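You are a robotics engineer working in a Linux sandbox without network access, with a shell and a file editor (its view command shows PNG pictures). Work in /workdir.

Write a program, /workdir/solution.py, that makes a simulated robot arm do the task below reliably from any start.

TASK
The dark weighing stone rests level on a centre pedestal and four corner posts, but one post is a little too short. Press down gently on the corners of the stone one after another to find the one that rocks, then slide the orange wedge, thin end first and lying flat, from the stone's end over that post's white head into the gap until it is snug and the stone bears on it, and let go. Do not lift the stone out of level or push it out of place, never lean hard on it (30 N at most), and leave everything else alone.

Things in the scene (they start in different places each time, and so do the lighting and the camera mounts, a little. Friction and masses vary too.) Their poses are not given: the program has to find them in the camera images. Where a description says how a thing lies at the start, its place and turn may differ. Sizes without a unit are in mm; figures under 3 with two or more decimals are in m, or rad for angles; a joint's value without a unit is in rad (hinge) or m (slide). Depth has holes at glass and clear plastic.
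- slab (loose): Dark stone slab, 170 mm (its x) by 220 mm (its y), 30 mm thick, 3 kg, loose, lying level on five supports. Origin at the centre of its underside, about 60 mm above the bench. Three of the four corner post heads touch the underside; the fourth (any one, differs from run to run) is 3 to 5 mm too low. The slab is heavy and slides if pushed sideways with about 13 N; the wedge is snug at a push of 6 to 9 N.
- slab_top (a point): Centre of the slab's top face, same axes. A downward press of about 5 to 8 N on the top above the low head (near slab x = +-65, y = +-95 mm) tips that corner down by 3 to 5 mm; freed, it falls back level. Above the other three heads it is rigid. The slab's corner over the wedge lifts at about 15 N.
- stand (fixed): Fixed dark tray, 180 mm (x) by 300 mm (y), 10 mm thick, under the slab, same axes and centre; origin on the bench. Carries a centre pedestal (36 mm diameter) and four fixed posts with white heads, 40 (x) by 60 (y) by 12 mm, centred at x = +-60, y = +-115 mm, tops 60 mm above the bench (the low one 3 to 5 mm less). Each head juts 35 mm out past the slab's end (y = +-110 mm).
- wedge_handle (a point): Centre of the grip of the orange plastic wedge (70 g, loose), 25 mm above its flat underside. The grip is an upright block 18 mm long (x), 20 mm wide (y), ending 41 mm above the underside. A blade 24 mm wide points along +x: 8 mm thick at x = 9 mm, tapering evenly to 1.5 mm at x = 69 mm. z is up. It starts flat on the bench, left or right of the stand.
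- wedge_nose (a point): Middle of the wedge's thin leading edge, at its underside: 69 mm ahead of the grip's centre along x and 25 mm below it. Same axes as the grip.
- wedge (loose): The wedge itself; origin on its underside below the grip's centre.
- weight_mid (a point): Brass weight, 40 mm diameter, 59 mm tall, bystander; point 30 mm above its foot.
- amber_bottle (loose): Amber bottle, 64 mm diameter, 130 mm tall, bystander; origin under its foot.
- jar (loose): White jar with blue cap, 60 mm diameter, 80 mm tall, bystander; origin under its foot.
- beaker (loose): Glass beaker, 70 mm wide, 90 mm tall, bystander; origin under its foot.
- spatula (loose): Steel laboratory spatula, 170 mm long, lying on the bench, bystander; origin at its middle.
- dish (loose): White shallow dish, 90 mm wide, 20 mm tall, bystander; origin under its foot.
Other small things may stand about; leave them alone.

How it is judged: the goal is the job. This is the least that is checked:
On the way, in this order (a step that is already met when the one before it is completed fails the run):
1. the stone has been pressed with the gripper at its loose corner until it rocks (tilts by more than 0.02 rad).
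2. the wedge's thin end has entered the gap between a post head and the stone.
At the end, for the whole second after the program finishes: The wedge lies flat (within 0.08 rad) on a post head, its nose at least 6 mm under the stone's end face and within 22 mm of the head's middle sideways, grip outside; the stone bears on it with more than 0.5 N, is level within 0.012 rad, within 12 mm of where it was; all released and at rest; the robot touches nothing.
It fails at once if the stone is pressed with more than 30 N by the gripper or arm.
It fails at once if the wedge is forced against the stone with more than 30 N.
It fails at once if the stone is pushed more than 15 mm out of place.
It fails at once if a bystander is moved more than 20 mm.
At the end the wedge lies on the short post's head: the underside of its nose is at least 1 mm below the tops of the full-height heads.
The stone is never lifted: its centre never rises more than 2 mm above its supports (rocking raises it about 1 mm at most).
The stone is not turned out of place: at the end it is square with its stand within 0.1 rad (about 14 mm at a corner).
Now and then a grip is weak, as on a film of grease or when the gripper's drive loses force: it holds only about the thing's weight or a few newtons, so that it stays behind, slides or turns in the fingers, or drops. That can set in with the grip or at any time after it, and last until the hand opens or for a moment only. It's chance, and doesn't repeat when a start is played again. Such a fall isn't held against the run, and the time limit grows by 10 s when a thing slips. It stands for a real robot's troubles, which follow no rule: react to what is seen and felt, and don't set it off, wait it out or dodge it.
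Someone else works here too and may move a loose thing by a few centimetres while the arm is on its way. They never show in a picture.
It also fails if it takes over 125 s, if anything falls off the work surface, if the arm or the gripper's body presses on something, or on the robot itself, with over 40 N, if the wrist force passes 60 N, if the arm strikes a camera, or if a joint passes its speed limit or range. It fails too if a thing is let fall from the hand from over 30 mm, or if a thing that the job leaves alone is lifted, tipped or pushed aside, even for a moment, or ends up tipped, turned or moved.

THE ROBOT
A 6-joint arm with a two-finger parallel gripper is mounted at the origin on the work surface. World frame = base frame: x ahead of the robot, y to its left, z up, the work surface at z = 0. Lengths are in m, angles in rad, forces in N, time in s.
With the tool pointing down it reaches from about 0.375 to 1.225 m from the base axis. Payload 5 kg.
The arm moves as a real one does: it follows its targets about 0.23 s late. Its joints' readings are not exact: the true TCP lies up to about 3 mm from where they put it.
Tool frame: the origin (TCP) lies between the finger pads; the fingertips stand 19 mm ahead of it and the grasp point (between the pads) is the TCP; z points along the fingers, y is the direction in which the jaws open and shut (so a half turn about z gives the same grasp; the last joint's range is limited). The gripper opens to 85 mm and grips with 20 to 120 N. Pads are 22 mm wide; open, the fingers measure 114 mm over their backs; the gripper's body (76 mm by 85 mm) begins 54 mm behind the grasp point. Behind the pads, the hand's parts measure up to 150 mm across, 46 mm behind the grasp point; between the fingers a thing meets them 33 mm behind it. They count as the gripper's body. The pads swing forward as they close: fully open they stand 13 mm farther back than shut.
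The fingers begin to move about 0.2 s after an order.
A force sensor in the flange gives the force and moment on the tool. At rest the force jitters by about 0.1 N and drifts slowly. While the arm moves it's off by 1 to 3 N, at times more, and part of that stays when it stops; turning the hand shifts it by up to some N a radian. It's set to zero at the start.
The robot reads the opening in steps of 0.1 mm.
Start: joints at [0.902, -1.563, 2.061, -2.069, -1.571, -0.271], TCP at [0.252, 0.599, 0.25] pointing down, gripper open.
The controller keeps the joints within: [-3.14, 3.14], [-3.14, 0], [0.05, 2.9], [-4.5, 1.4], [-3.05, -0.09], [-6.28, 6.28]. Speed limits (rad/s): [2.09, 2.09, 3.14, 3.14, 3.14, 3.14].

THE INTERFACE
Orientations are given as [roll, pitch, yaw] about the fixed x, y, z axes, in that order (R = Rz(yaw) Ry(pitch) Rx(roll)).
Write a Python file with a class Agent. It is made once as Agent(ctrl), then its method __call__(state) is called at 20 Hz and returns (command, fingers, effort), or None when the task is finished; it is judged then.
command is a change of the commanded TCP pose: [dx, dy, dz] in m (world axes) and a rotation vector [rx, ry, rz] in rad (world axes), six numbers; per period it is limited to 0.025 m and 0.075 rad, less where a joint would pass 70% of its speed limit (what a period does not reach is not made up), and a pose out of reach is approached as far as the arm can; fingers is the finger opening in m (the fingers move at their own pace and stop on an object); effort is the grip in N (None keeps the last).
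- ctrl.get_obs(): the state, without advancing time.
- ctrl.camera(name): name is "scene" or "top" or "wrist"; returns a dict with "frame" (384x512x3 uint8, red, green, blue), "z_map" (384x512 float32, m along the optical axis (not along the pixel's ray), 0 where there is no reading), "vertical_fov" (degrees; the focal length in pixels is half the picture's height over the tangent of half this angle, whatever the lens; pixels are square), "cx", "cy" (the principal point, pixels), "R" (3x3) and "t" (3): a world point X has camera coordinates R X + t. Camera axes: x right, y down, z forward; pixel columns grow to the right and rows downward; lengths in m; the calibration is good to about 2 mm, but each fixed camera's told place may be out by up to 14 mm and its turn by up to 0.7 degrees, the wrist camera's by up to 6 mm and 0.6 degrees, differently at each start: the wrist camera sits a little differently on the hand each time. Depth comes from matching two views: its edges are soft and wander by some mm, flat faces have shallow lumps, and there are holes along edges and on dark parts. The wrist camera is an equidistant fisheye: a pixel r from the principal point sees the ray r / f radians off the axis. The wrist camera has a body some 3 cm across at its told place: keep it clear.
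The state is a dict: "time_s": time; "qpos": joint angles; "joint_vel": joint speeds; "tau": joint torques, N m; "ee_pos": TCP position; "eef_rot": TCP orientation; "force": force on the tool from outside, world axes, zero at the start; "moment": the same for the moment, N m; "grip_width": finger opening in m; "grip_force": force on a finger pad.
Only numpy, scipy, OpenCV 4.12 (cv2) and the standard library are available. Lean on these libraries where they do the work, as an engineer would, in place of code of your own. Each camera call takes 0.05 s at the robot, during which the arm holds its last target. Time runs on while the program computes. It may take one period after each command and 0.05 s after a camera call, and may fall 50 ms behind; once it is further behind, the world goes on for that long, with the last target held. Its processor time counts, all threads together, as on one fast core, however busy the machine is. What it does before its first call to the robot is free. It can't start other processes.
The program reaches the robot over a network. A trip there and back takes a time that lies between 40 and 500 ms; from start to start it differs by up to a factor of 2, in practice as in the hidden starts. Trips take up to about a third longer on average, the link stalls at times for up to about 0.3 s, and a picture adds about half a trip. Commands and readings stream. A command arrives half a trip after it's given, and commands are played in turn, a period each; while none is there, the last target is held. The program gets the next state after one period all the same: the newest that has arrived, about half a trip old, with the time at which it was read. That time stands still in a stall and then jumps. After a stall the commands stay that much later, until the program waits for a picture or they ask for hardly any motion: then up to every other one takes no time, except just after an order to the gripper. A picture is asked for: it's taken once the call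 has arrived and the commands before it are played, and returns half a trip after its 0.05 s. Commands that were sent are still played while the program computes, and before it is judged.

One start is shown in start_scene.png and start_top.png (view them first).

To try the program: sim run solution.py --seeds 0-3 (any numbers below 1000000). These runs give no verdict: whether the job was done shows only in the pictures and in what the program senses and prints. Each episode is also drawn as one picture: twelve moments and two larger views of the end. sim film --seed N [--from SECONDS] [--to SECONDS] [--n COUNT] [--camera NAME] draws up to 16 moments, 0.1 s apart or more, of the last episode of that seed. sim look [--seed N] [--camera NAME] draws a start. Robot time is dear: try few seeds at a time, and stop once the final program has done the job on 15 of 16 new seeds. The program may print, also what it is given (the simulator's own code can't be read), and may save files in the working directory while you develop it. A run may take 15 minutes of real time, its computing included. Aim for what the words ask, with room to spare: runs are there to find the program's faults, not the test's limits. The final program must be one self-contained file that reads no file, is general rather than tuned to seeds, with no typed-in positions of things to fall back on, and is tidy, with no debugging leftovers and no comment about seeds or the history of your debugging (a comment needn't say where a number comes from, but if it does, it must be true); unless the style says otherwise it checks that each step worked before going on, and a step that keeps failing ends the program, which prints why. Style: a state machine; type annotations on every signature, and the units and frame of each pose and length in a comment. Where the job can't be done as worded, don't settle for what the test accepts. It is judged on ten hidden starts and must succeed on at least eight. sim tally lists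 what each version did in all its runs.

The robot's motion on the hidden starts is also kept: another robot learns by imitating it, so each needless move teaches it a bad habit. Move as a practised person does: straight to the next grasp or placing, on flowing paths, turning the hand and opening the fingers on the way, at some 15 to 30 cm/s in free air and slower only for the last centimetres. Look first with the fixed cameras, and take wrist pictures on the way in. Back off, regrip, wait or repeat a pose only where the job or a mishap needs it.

View /workdir/start_scene.png

View /workdir/start_top.png

```bash
cd /workdir; ls -la; sim --help; sim run --help; sim look --help; sim film --help; nproc; python3 -V
```

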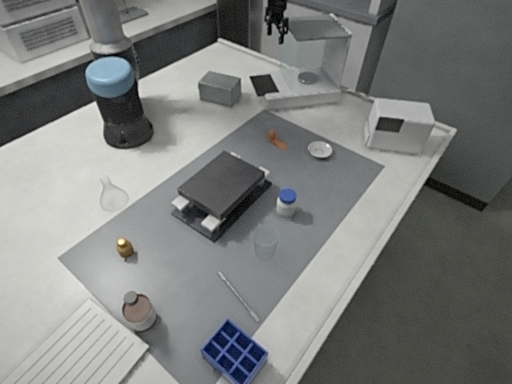

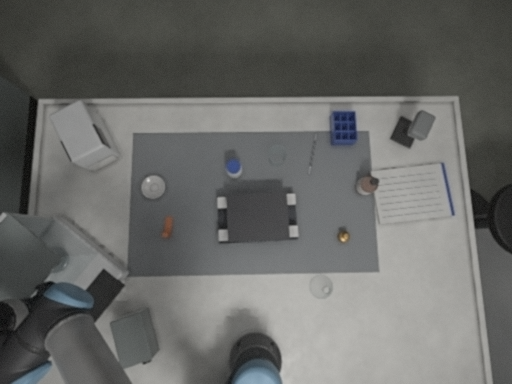

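```text
total 512
drwxr-xr-x  3 agent agent   4096 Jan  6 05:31 .
drwxr-xr-x 23 root  root    4096 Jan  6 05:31 ..
drwxr-xr-x  2 agent agent   4096 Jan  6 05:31 pics
-rw-r--r--  1 agent agent 275585 Jan  1  1970 start_scene.png
-rw-r--r--  1 agent agent 229414 Jan  1  1970 start_top.png
usage: sim [-h] {run,look,film,tally} ...

positional arguments:
  {run,look,film,tally}

options:
  -h, --help            show this help message and exit
usage: sim run [-h] [--seeds SEEDS] [--film] program

positional arguments:
  program

options:
  -h, --help     show this help message and exit
  --seeds SEEDS
  --film
usage: sim look [-h] [--seed SEED] [--camera CAMERA]

options:
  -h, --help       show this help message and exit
  --seed SEED
  --camera CAMERA
usage: sim film [-h] [--seed SEED] [--from START] [--to STOP] [--n N]
                [--camera CAMERA]

options:
  -h, --help       show this help message and exit
  --seed SEED
  --from START
  --to STOP
  --n N
  --camera CAMERA
4
Python 3.13.15
```

```bash
cd /workdir; ls pics; for s in 1 2 3 4; do sim look --seed $s --camera top; done; sim look --seed 1 --camera wrist; sim look --seed 1 --camera scene; ls pics; python3 -c "import cv2,scipy,numpy;print(cv2.__version__,scipy.__version__,numpy.__version__)"; python3 -c "import matplotlib"
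```

```text
picture: /workdir/pics/look_1.png
picture: /workdir/pics/look_2.png
picture: /workdir/pics/look_3.png
picture: /workdir/pics/look_4.png
picture: /workdir/pics/look_5.png
picture: /workdir/pics/look_6.png
look_1.png
look_2.png
look_3.png
look_4.png
look_5.png
look_6.png
4.12.0 1.16.1 2.3.5
Traceback (most recent call last):
  File "<string>", line 1, in <module>
    import matplotlib
ModuleNotFoundError: No module named 'matplotlib'
```

```bash
cd /workdir; python3 -c "
import cv2,numpy as np
im=[cv2.imread(f'pics/look_{i}.png') for i in range(1,7)]
print([i.shape for i in im])
cv2.imwrite('m.png',np.vstack([np.hstack(im[:3]),np.hstack(im[3:])]))"
```

View /workdir/m.png

```text
[(384, 512, 3), (384, 512, 3), (384, 512, 3), (384, 512, 3), (384, 512, 3), (384, 512, 3)]
```

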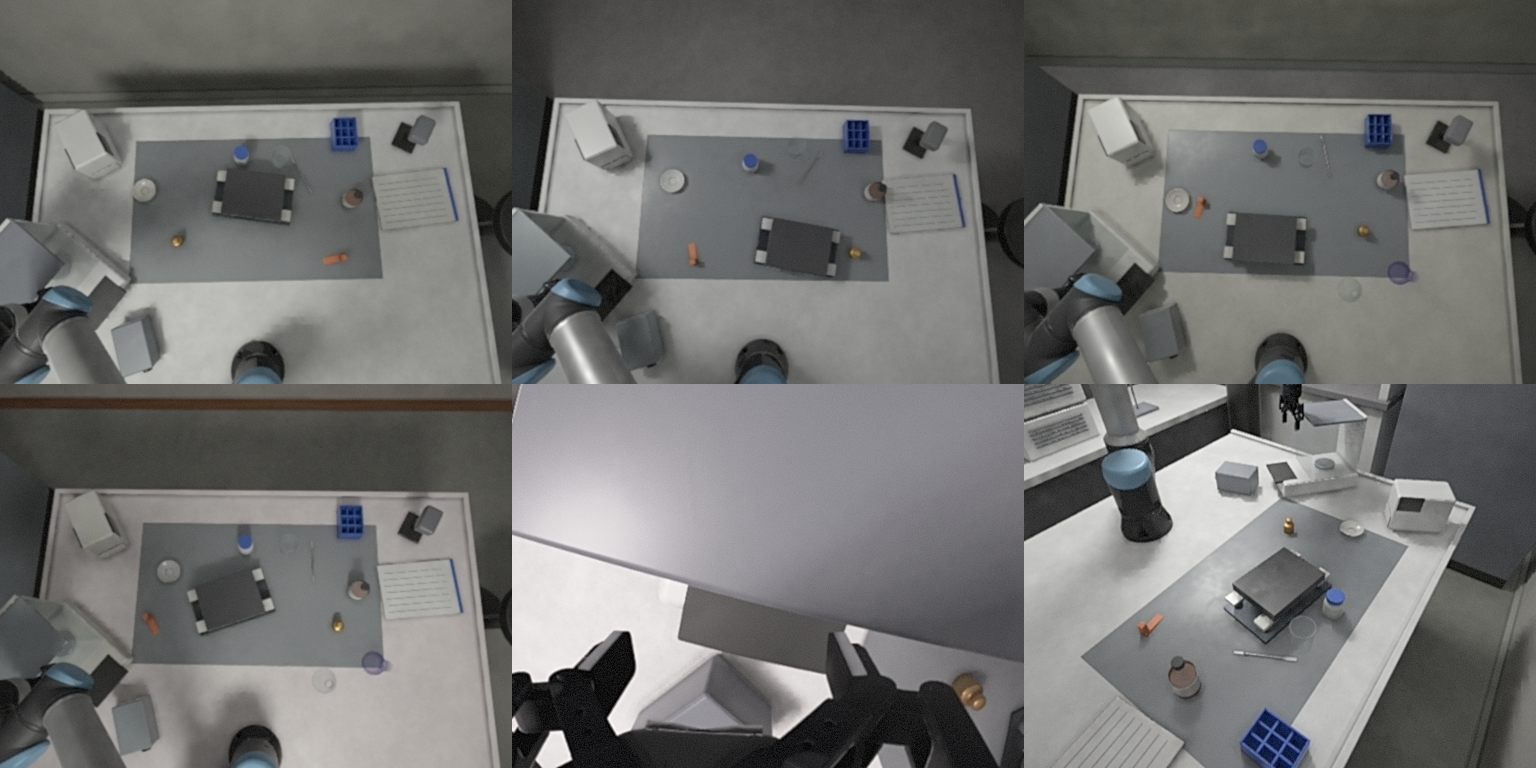

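```bash
cd /workdir; mkdir -p dev data; cat > dev/dump.py <<'E'
import numpy as np, pickle, time
class Agent:
    def __init__(s, ctrl):
        s.c=ctrl; s.n=0
    def __call__(s, st):
        print(st)
        d={}
        for n in ("top","scene","wrist"):
            d[n]=s.c.camera(n); print(n, s.c.get_obs()["time_s"], {k:v for k,v in d[n].items() if k not in("frame","z_map")})
        d['st']=st
        pickle.dump(d,open(f"/workdir/data/start_{time.time_ns()}.pkl","wb"))
        return None
E
sim run dev/dump.py --seeds 0-3; ls data pics
```

```text
seed 0: ran (2.83 s)
  peaks (forces smoothed over 0.04 s; joint_speed as a share of its limit): {'wrist_N': 0.04, 'joint_speed': 0.0}
  printed:
    {'time_s': 0.0, 'qpos': array([ 0.90199822, -1.56330088,  2.06120329, -2.06879942, -1.57080009,
           -0.27100467]), 'joint_vel': array([ 0.00099433, -0.00055524, -0.00208616, -0.00070956, -0.00163957,
           -0.0001325 ]), 'tau': array([ 1.41381392e-02, -4.21338590e+01, -4.13728863e+01, -4.12687714e+00,
           -5.76771833e-03,  7.13597462e-03]), 'ee_pos': array([0.251816  , 0.59925738, 0.25034459]), 'eef_rot': array([ 3.14156207e+00, -9.60045774e-05,  1.17300289e+00]), 'force': array([0., 0., 0.]), 'moment': array([-7.35987866e-05, -1.03555844e-03,  6.26420070e-04]), 'grip_force': 0.0, 'grip_width': 0.085426}
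    top 0.35 {'vertical_fov': 62.23915457243766, 'cx': 255.18839810862204, 'cy': 192.27829533753763, 'R': array([[-0.01298698, -0.99991504,  0.00111474],
           [-0.98451077,  0.01259195, -0.17487133],
           [ 0.17484244, -0.00336853, -0.98459066]]), 't': array([-0.00340831,  0.62971595,  1.11465502])}
    scene 0.8667 {'vertical_fov': 60.75925648634238, 'cx': 254.56272409047358, 'cy': 194.20590410735863, 'R': array([[ 0.80838887,  0.58864794,  0.00102048],
           [ 0.44322088, -0.60753154, -0.65913632],
           [-0.38737926,  0.53329076, -0.75202279]]), 't': array([-0.49240519, -0.21208593,  1.27987596])}
    wrist 1.375 {'vertical_fov': 59.017457120279545, 'cx': 252.8655024916694, 'cy': 191.1205023358764, 'R': array([[ 0.92193217, -0.38734852, -0.00148444],
           [-0.37308661, -0.88900463,  0.26547533],
           [-0.10415115, -0.24419642, -0.96411651]]), 't': array([-0.01165354,  0.5919874 ,  0.55057218])}
seed 1: ran (2.74 s)
  peaks (forces smoothed over 0.04 s; joint_speed as a share of its limit): {'wrist_N': 0.04, 'joint_speed': 0.0}
  printed:
    {'time_s': 0.0, 'qpos': array([ 0.90200039, -1.56329889,  2.06120026, -2.06880158, -1.57079948,
           -0.27099893]), 'joint_vel': array([-3.48358880e-04,  3.91267308e-04, -1.79979002e-03,  1.77300584e-05,
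            2.09672571e-03,  1.56167469e-03]), 'tau': array([ 1.80208845e-02, -4.21573380e+01, -4.13640246e+01, -4.12421812e+00,
            1.40178873e-02,  1.66476386e-02]), 'ee_pos': array([0.25181604, 0.59925988, 0.25034548]), 'eef_rot': array([ 3.14156181e+00, -9.92481711e-05,  1.17299932e+00]), 'force': array([0., 0., 0.]), 'moment': array([0.01200271, 0.00800135, 0.00452275]), 'grip_force': 0.0, 'grip_width': 0.085426}
    top 0.325 {'vertical_fov': 62.23915457243766, 'cx': 255.18839810862204, 'cy': 192.27829533753763, 'R': array([[-0.01957319, -0.99976109, -0.00972884],
           [-0.98275974,  0.02102783, -0.18368755],
           [ 0.18384824,  0.00596576, -0.98293654]]), 't': array([0.02568286, 0.61517007, 1.12831342])}
    scene 0.8167 {'vertical_fov': 60.75925648634238, 'cx': 254.56272409047358, 'cy': 194.20590410735863, 'R': array([[ 0.81625511,  0.57760785,  0.00983704],
           [ 0.42463631, -0.5883619 , -0.68812374],
           [-0.39167793,  0.56586168, -0.72552667]]), 't': array([-0.50682484, -0.20542539,  1.25914187])}
    wrist 1.3 {'vertical_fov': 59.017457120279545, 'cx': 252.8655024916694, 'cy': 191.1205023358764, 'R': array([[ 0.92193214, -0.38734857, -0.00148451],
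           [-0.37308664, -0.8890046 ,  0.26547538],
           [-0.10415124, -0.24419644, -0.9641165 ]]), 't': array([-0.0116516 ,  0.59198716,  0.55057394])}
seed 2: ran (2.71 s)
  peaks (forces smoothed over 0.04 s; joint_speed as a share of its limit): {'wrist_N': 0.04, 'joint_speed': 0.0}
  printed:
    {'time_s': 0.0, 'qpos': array([ 0.90200331, -1.56329882,  2.06120166, -2.06879962, -1.57080184,
           -0.27099719]), 'joint_vel': array([-0.00059049, -0.000821  ,  0.00109297,  0.00079909,  0.00115591,
           -0.0015602 ]), 'tau': array([ 1.42024609e-02, -4.21731208e+01, -4.13735861e+01, -4.12723408e+00,
           -4.14305468e-03, -1.29235197e-02]), 'ee_pos': array([0.251814  , 0.59925922, 0.25034433]), 'eef_rot': array([ 3.14156045e+00, -9.53156092e-05,  1.17300050e+00]), 'force': array([0., 0., 0.]), 'moment': array([-0.00018426,  0.00174373,  0.00131494]), 'grip_force': 0.0, 'grip_width': 0.085426}
    top 0.325 {'vertical_fov': 62.23915457243766, 'cx': 255.18839810862204, 'cy': 192.27829533753763, 'R': array([[ 0.01308447, -0.99958696,  0.02558721],
           [-0.98310968, -0.01753208, -0.1821757 ],
           [ 0.18254905, -0.02277136, -0.98293301]]), 't': array([-0.01795277,  0.63464975,  1.13993496])}
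    scene 0.8167 {'vertical_fov': 60.75925648634238, 'cx': 254.56272409047358, 'cy': 194.20590410735863, 'R': array([[ 0.80313097,  0.59568036, -0.01206434],
           [ 0.44320412, -0.61084126, -0.65608159],
           [-0.39818432,  0.52157248, -0.75459353]]), 't': array([-0.49399478, -0.23057365,  1.26992503])}
    wrist 1.2667 {'vertical_fov': 59.017457120279545, 'cx': 252.8655024916694, 'cy': 191.1205023358764, 'R': array([[ 0.92193215, -0.38734855, -0.00148439],
           [-0.37308666, -0.88900463,  0.26547524],
           [-0.10415107, -0.24419635, -0.96411654]]), 't': array([-0.01164981,  0.59198372,  0.55057524])}
seed 3: ran (2.74 s)
  peaks (forces smoothed over 0.04 s; joint_speed as a share of its limit): {'wrist_N': 0.04, 'joint_speed': 0.0}
  printed:
    {'time_s': 0.0, 'qpos': array([ 0.90200121, -1.56329921,  2.06119949, -2.06879987, -1.57079656,
           -0.27100007]), 'joint_vel': array([-9.10248154e-04,  1.01911902e-03,  7.07385091e-05,  1.18559376e-03,
           -4.04164310e-04, -1.10423053e-03]), 'tau': array([-7.83355700e-04, -4.21996374e+01, -4.13776198e+01, -4.10714653e+00,
            4.30608210e-03, -2.59367086e-03]), 'ee_pos': array([0.25181489, 0.59926053, 0.25034595]), 'eef_rot': array([ 3.14156479e+00, -9.94294875e-05,  1.17300128e+00]), 'force': array([0., 0., 0.]), 'moment': array([-0.00944907,  0.00147998,  0.00720326]), 'grip_force': 0.0, 'grip_width': 0.085426}
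    top 0.3333 {'vertical_fov': 62.23915457243766, 'cx': 255.18839810862204, 'cy': 192.27829533753763, 'R': array([[ 0.0234741 , -0.99972181, -0.00229419],
           [-0.98854198, -0.02286919, -0.14920374],
           [ 0.14910977,  0.00577033, -0.98880381]]), 't': array([-0.00437755,  0.60771188,  1.15808276])}
    scene 0.8167 {'vertical_fov': 60.75925648634238, 'cx': 254.56272409047358, 'cy': 194.20590410735863, 'R': array([[ 0.80112182,  0.59848919, -0.00381036],
           [ 0.44999646, -0.60652645, -0.65546079],
           [-0.39459728,  0.52338929, -0.75521959]]), 't': array([-0.49045536, -0.24357478,  1.27700461])}
    wrist 1.3 {'vertical_fov': 59.017457120279545, 'cx': 252.8655024916694, 'cy': 191.1205023358764, 'R': array([[ 0.92193216, -0.38734853, -0.00148449],
           [-0.3730866 , -0.88900461,  0.26547539],
           [-0.10415122, -0.24419646, -0.96411649]]), 't': array([-0.01165246,  0.59198664,  0.55057309])}
4 run
data:
start_1799213511166488521.pkl
start_1799213511200721799.pkl
start_1799213511211625988.pkl
start_1799213511782059574.pkl

pics:
look_1.png
look_2.png
look_3.png
look_4.png
look_5.png
look_6.png
```

```bash
cd /workdir; cat > dev/v.py <<'E'
import pickle,glob,numpy as np,cv2
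from scipy.spatial.transform import Rotation as Ro
def cloud(c,fish=False):
    f=192/np.tan(np.radians(c['vertical_fov'])/2)
    v,u=np.mgrid[:384,:512]
    x=(u-c['cx'])/f;y=(v-c['cy'])/f
    if fish:
        r=np.hypot(x,y);k=np.tan(r)/np.maximum(r,1e-9);x=x*k;y=y*k
    z=c['z_map']
    P=np.stack([x*z,y*z,z],-1)
    return (P-c['t'])@c['R']
if __name__=="__main__":
  rows=[]
  for fn in sorted(glob.glob('data/start_*'))[:2]:
    d=pickle.load(open(fn,'rb'))
    for n in ('top','scene'):
        c=d[n];P=cloud(c)
        h=cv2.applyColorMap(np.clip((P[...,2]+.02)/.14*255,0,255).astype('u1'),cv2.COLORMAP_TURBO);h[c['z_map']==0]=0
        sl=(slice(110,300),slice(120,390))
        rows.append(cv2.resize(np.hstack([c['frame'][...,::-1][sl],h[sl]]),None,fx=2,fy=2,interpolation=cv2.INTER_NEAREST))
    c=d['wrist'];st=d['st'];R=Ro.from_euler('xyz',st['eef_rot']).as_matrix()
    print('cam in tool',R.T@(-c['R'].T@c['t']-st['ee_pos']), R.T@c['R'].T)
    for n in('top','scene'):print(-d[n]['R'].T@d[n]['t'])
    P=cloud(c,True);print(P[50:300:50,50:500:100].round(3))
  cv2.imwrite('m.png',np.vstack(rows))
E
python3 dev/v.py
```

View /workdir/m.png

```text
cam in tool [ 0.06690371  0.0121724  -0.12328961] [[ 4.24897344e-05 -9.64091188e-01 -2.65571421e-01]
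 [ 9.99998851e-01  4.43399199e-04 -1.44965739e-03]
 [ 1.51535607e-03 -2.65571055e-01  9.64090099e-01]]
[0.39762863 0.00600979 1.22230943]
[ 0.99410753 -0.5406186   0.77716859]
[[[ 0.249  0.689  0.3  ]
  [ 0.273  0.676  0.3  ]
  [ 0.293  0.667  0.299]
  [ 0.313  0.659  0.299]
  [ 0.339  0.652  0.3  ]]

 [[ 0.245  0.678  0.3  ]
  [ 0.268  0.666  0.299]
  [ 0.288  0.656  0.299]
  [ 0.309  0.648  0.299]
  [ 0.334  0.64   0.299]]

 [[ 0.238  0.667  0.3  ]
  [ 0.263  0.655  0.299]
  [ 0.284  0.646  0.299]
  [ 0.305  0.638  0.299]
  [ 0.33   0.628  0.3  ]]

 [[-0.001  0.654  0.001]
  [ 0.16   0.609  0.067]
  [ 0.279  0.636  0.299]
  [ 0.301  0.626  0.299]
  [ 0.327  0.615  0.299]]

 [[-0.043  0.593  0.002]
  [ 0.101  0.541  0.001]
  [ 0.231  0.527  0.075]
  [ 0.323  0.484  0.07 ]
  [ 0.324  0.601  0.3  ]]]
cam in tool [ 0.06690159  0.01217242 -0.12329328] [[ 4.13366368e-05 -9.64092273e-01 -2.65567481e-01]
 [ 9.99998849e-01  4.42609573e-04 -1.45115614e-03]
 [ 1.51659113e-03 -2.65567116e-01  9.64091182e-01]]
[0.41607117 0.01913925 1.23655683]
[ 1.00459793 -0.50893886  0.80104236]
[[[ 0.249  0.69   0.299]
  [ 0.272  0.676  0.299]
  [ 0.293  0.667  0.299]
  [ 0.313  0.659  0.299]
  [ 0.339  0.652  0.299]]

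 [[ 0.243  0.679  0.298]
  [ 0.267  0.666  0.298]
  [ 0.288  0.656  0.298]
  [ 0.309  0.648  0.298]
  [ 0.335  0.64   0.298]]

 [[ 0.238  0.667  0.299]
  [ 0.263  0.655  0.298]
  [ 0.284  0.646  0.299]
  [ 0.305  0.637  0.298]
  [ 0.331  0.628  0.298]]

 [[-0.002  0.654 -0.   ]
  [ 0.135  0.6    0.008]
  [ 0.279  0.635  0.297]
  [ 0.301  0.626  0.299]
  [ 0.327  0.615  0.298]]

 [[-0.046  0.592 -0.   ]
  [ 0.1    0.541 -0.   ]
  [ 0.231  0.526  0.072]
  [ 0.323  0.486  0.074]
  [ 0.325  0.601  0.299]]]
```

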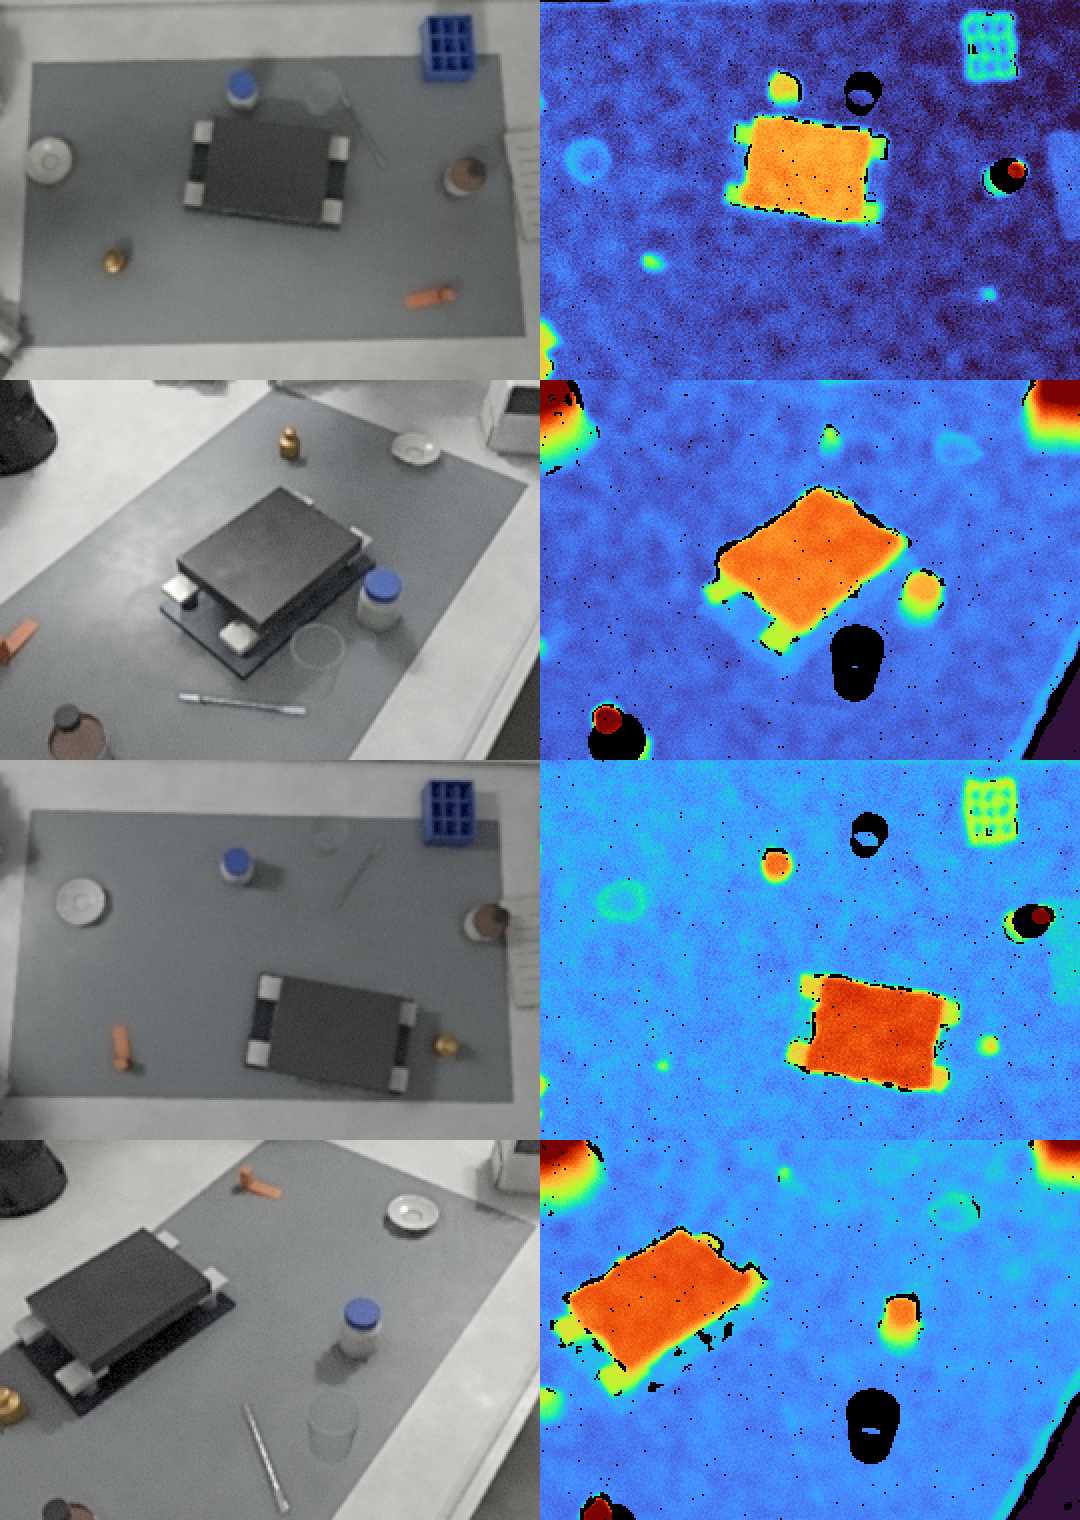

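```bash
cd /workdir; cat > dev/exp1.py <<'E'
import numpy as np, pickle, time, cv2
from scipy.spatial.transform import Rotation as Ro
def cloud(c,fish=False):
    f=192/np.tan(np.radians(c['vertical_fov'])/2)
    v,u=np.mgrid[:384,:512]
    x=(u-c['cx'])/f;y=(v-c['cy'])/f
    if fish:
        r=np.hypot(x,y);k=np.tan(r)/np.maximum(r,1e-9);x=x*k;y=y*k
    z=c['z_map']
    return (np.stack([x*z,y*z,z],-1)-c['t'])@c['R']
def level(P,c):
    m=(c['z_map']>0)&(abs(P[...,2])<.035)&(P[...,0]>.2)&(P[...,0]<.9)&(abs(P[...,1])<.5)
    Q=P[m][::7];A=np.c_[Q[:,:2],np.ones(len(Q))];k=np.ones(len(Q),bool)
    for th in(.012,.006,.004,.004):
        w=np.linalg.lstsq(A[k],Q[k,2],rcond=None)[0];k=abs(A@w-Q[:,2])<th
    C=-c['R'].T@c['t'];R=Ro.from_rotvec([-w[1],w[0],0]).as_matrix()
    P=(P-C)@R.T+C;P[...,2]-=np.median(P[m][::7][k,2]);return P
def slab(P,c):
    m=(abs(P[...,2]-.09)<.012)&(c['z_map']>0)&(P[...,0]>.3)&(abs(P[...,1])<.35)
    m=cv2.morphologyEx(cv2.morphologyEx(m.astype('u1'),cv2.MORPH_CLOSE,np.ones((3,3))),cv2.MORPH_OPEN,cv2.getStructuringElement(2,(11,11)))
    n,l,s,_=cv2.connectedComponentsWithStats(m);k=1+np.argmax(s[1:,4])
    Q=P[(l==k)&(abs(P[...,2]-.09)<.012)]
    (x,y),(a,b),t=cv2.minAreaRect(Q[:,:2].astype('f4'));t=np.radians(t)
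    if a>b:t+=np.pi/2
    t=(t+np.pi/2)%np.pi-np.pi/2
    print('slab',x,y,a,b,t,np.median(Q[:,2]));return np.array([x,y]),t,np.median(Q[:,2])
def rot(y):return np.array([[np.cos(y),-np.sin(y)],[np.sin(y),np.cos(y)]])
class Agent:
    def __init__(s, ctrl):
        s.c=ctrl; s.g=None; s.log=[]; s.pics=[]; s.w=.085; s.tag=''; s.eff=40
    def __call__(s, st):
        s.st=st
        if s.g is None:
            s.p=np.r_[st['ee_pos'],st['eef_rot'][2]]; s.g=s.run()
        try: q=next(s.g)
        except StopIteration:
            pickle.dump((s.log,s.pics),open(f"/workdir/data/e1_{time.time_ns()}.pkl","wb"));return None
        d=q-s.p;s.p=q.copy();s.log.append((s.tag,q.copy(),st))
        return np.r_[d[:3],0,0,d[3]],s.w,s.eff
    def pic(s,n,tag):
        c=s.c.camera(n);s.pics.append((tag,c,s.c.get_obs(),s.p.copy()));return c
    def go(s,q,v=.2):
        p=s.p.copy();q=np.array(q,float);n=int(max(np.linalg.norm((q-p)[:3])/v*1.5,abs(q-p)[3]*1.3,.3)*20)
        for i in range(1,n+1):
            u=i/n;yield p+(q-p)*u*u*(3-2*u)
    def wait(s,t):
        for i in range(int(t*20)):yield s.p
    def run(s):
        c=s.pic('top','top');P=level(cloud(c),c);xy,t,z=slab(P,c)
        hsv=cv2.cvtColor(c['frame'],cv2.COLOR_RGB2HSV)
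        m=(hsv[...,0]<14)&(hsv[...,0]>3)&(hsv[...,1]>110)&(abs(P[...,2])<.05)&(P[...,0]>.3)&(P[...,0]<.85)
        n,l,ss,_=cv2.connectedComponentsWithStats(m.astype('u1'));Q=P[l==1+np.argmax(ss[1:,4])]
        wc=Q[:,:2].mean(0);ax=np.linalg.svd(Q[:,:2]-wc)[2][0]
        if np.cov((Q[:,:2]-wc)@ax,Q[:,2])[0,1]>0:ax=-ax
        wy=np.arctan2(ax[1],ax[0]);print('wedge',wc,wy)
        s.pic('scene','scene')
        s.tag='go'
        yield from s.go(s.p+[0,-.08,0,0]);s.w=0
        yield from s.go([*(xy+rot(t)@[-.05,0]),.25,t])
        s.pic('wrist','slab_moving')
        yield from s.wait(.6)
        c=s.pic('wrist','slab');xy,t,z=slab(cloud(c,True),c)
        for i,(a,b) in enumerate([(-1,1),(1,1),(1,-1),(-1,-1)]):
            s.tag='go'
            q=xy+rot(t)@[a*.068,b*.097]
            yield from s.go([*q,z+.019+.03,t])
            yield from s.go([*q,z+.019+.007,t])
            s.tag=f'press{i}'
            yield from s.wait(.7)
            f0=s.st['force'][2]
            while s.st['force'][2]-f0<11 and s.p[2]>z:
                yield s.p-[0,0,.00008,0]
            yield from s.wait(.7)
            s.tag='up'
            yield from s.go([*q,z+.019+.03,t])
            s.pic('wrist',f'corner{i}')
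        s.w=.05
        yield from s.go([*q,.2,t])
        yield from s.go([*(wc-ax*.02),.2,wy]);yield from s.wait(.5)
        s.pic('wrist','wedge20')
        yield from s.go([*(wc-ax*.02),.12,wy]);yield from s.wait(.5)
        s.pic('wrist','wedge12')
        yield from s.go([*(wc-ax*.02),.08,wy]);yield from s.wait(.5)
        s.pic('wrist','wedge8')
E
sim run dev/exp1.py --seeds 1; ls data pics
```

```text
seed 1: ran (51.49 s)
  peaks (forces smoothed over 0.04 s; joint_speed as a share of its limit): {'wrist_N': 46.45, 'joint_speed': 0.48}
  printed:
    slab 0.6117066144943237 0.009202592074871063 0.22042705118656158 0.16911213099956512 -0.1843069927161327 0.0889817141684931
    wedge [ 0.37081704 -0.29243   ] 1.817082414564242
    slab 0.616186261177063 0.009565308690071106 0.23043155670166016 0.17731639742851257 -0.1379430891925617 0.09148358871097645
seed 1 drawn, picture: /workdir/pics/film_5_1.png
1 run
data:
e1_1799213663357001899.pkl
start_1799213511166488521.pkl
start_1799213511200721799.pkl
start_1799213511211625988.pkl
start_1799213511782059574.pkl

pics:
film_5_1.png
look_1.png
look_2.png
look_3.png
look_4.png
look_5.png
look_6.png
```

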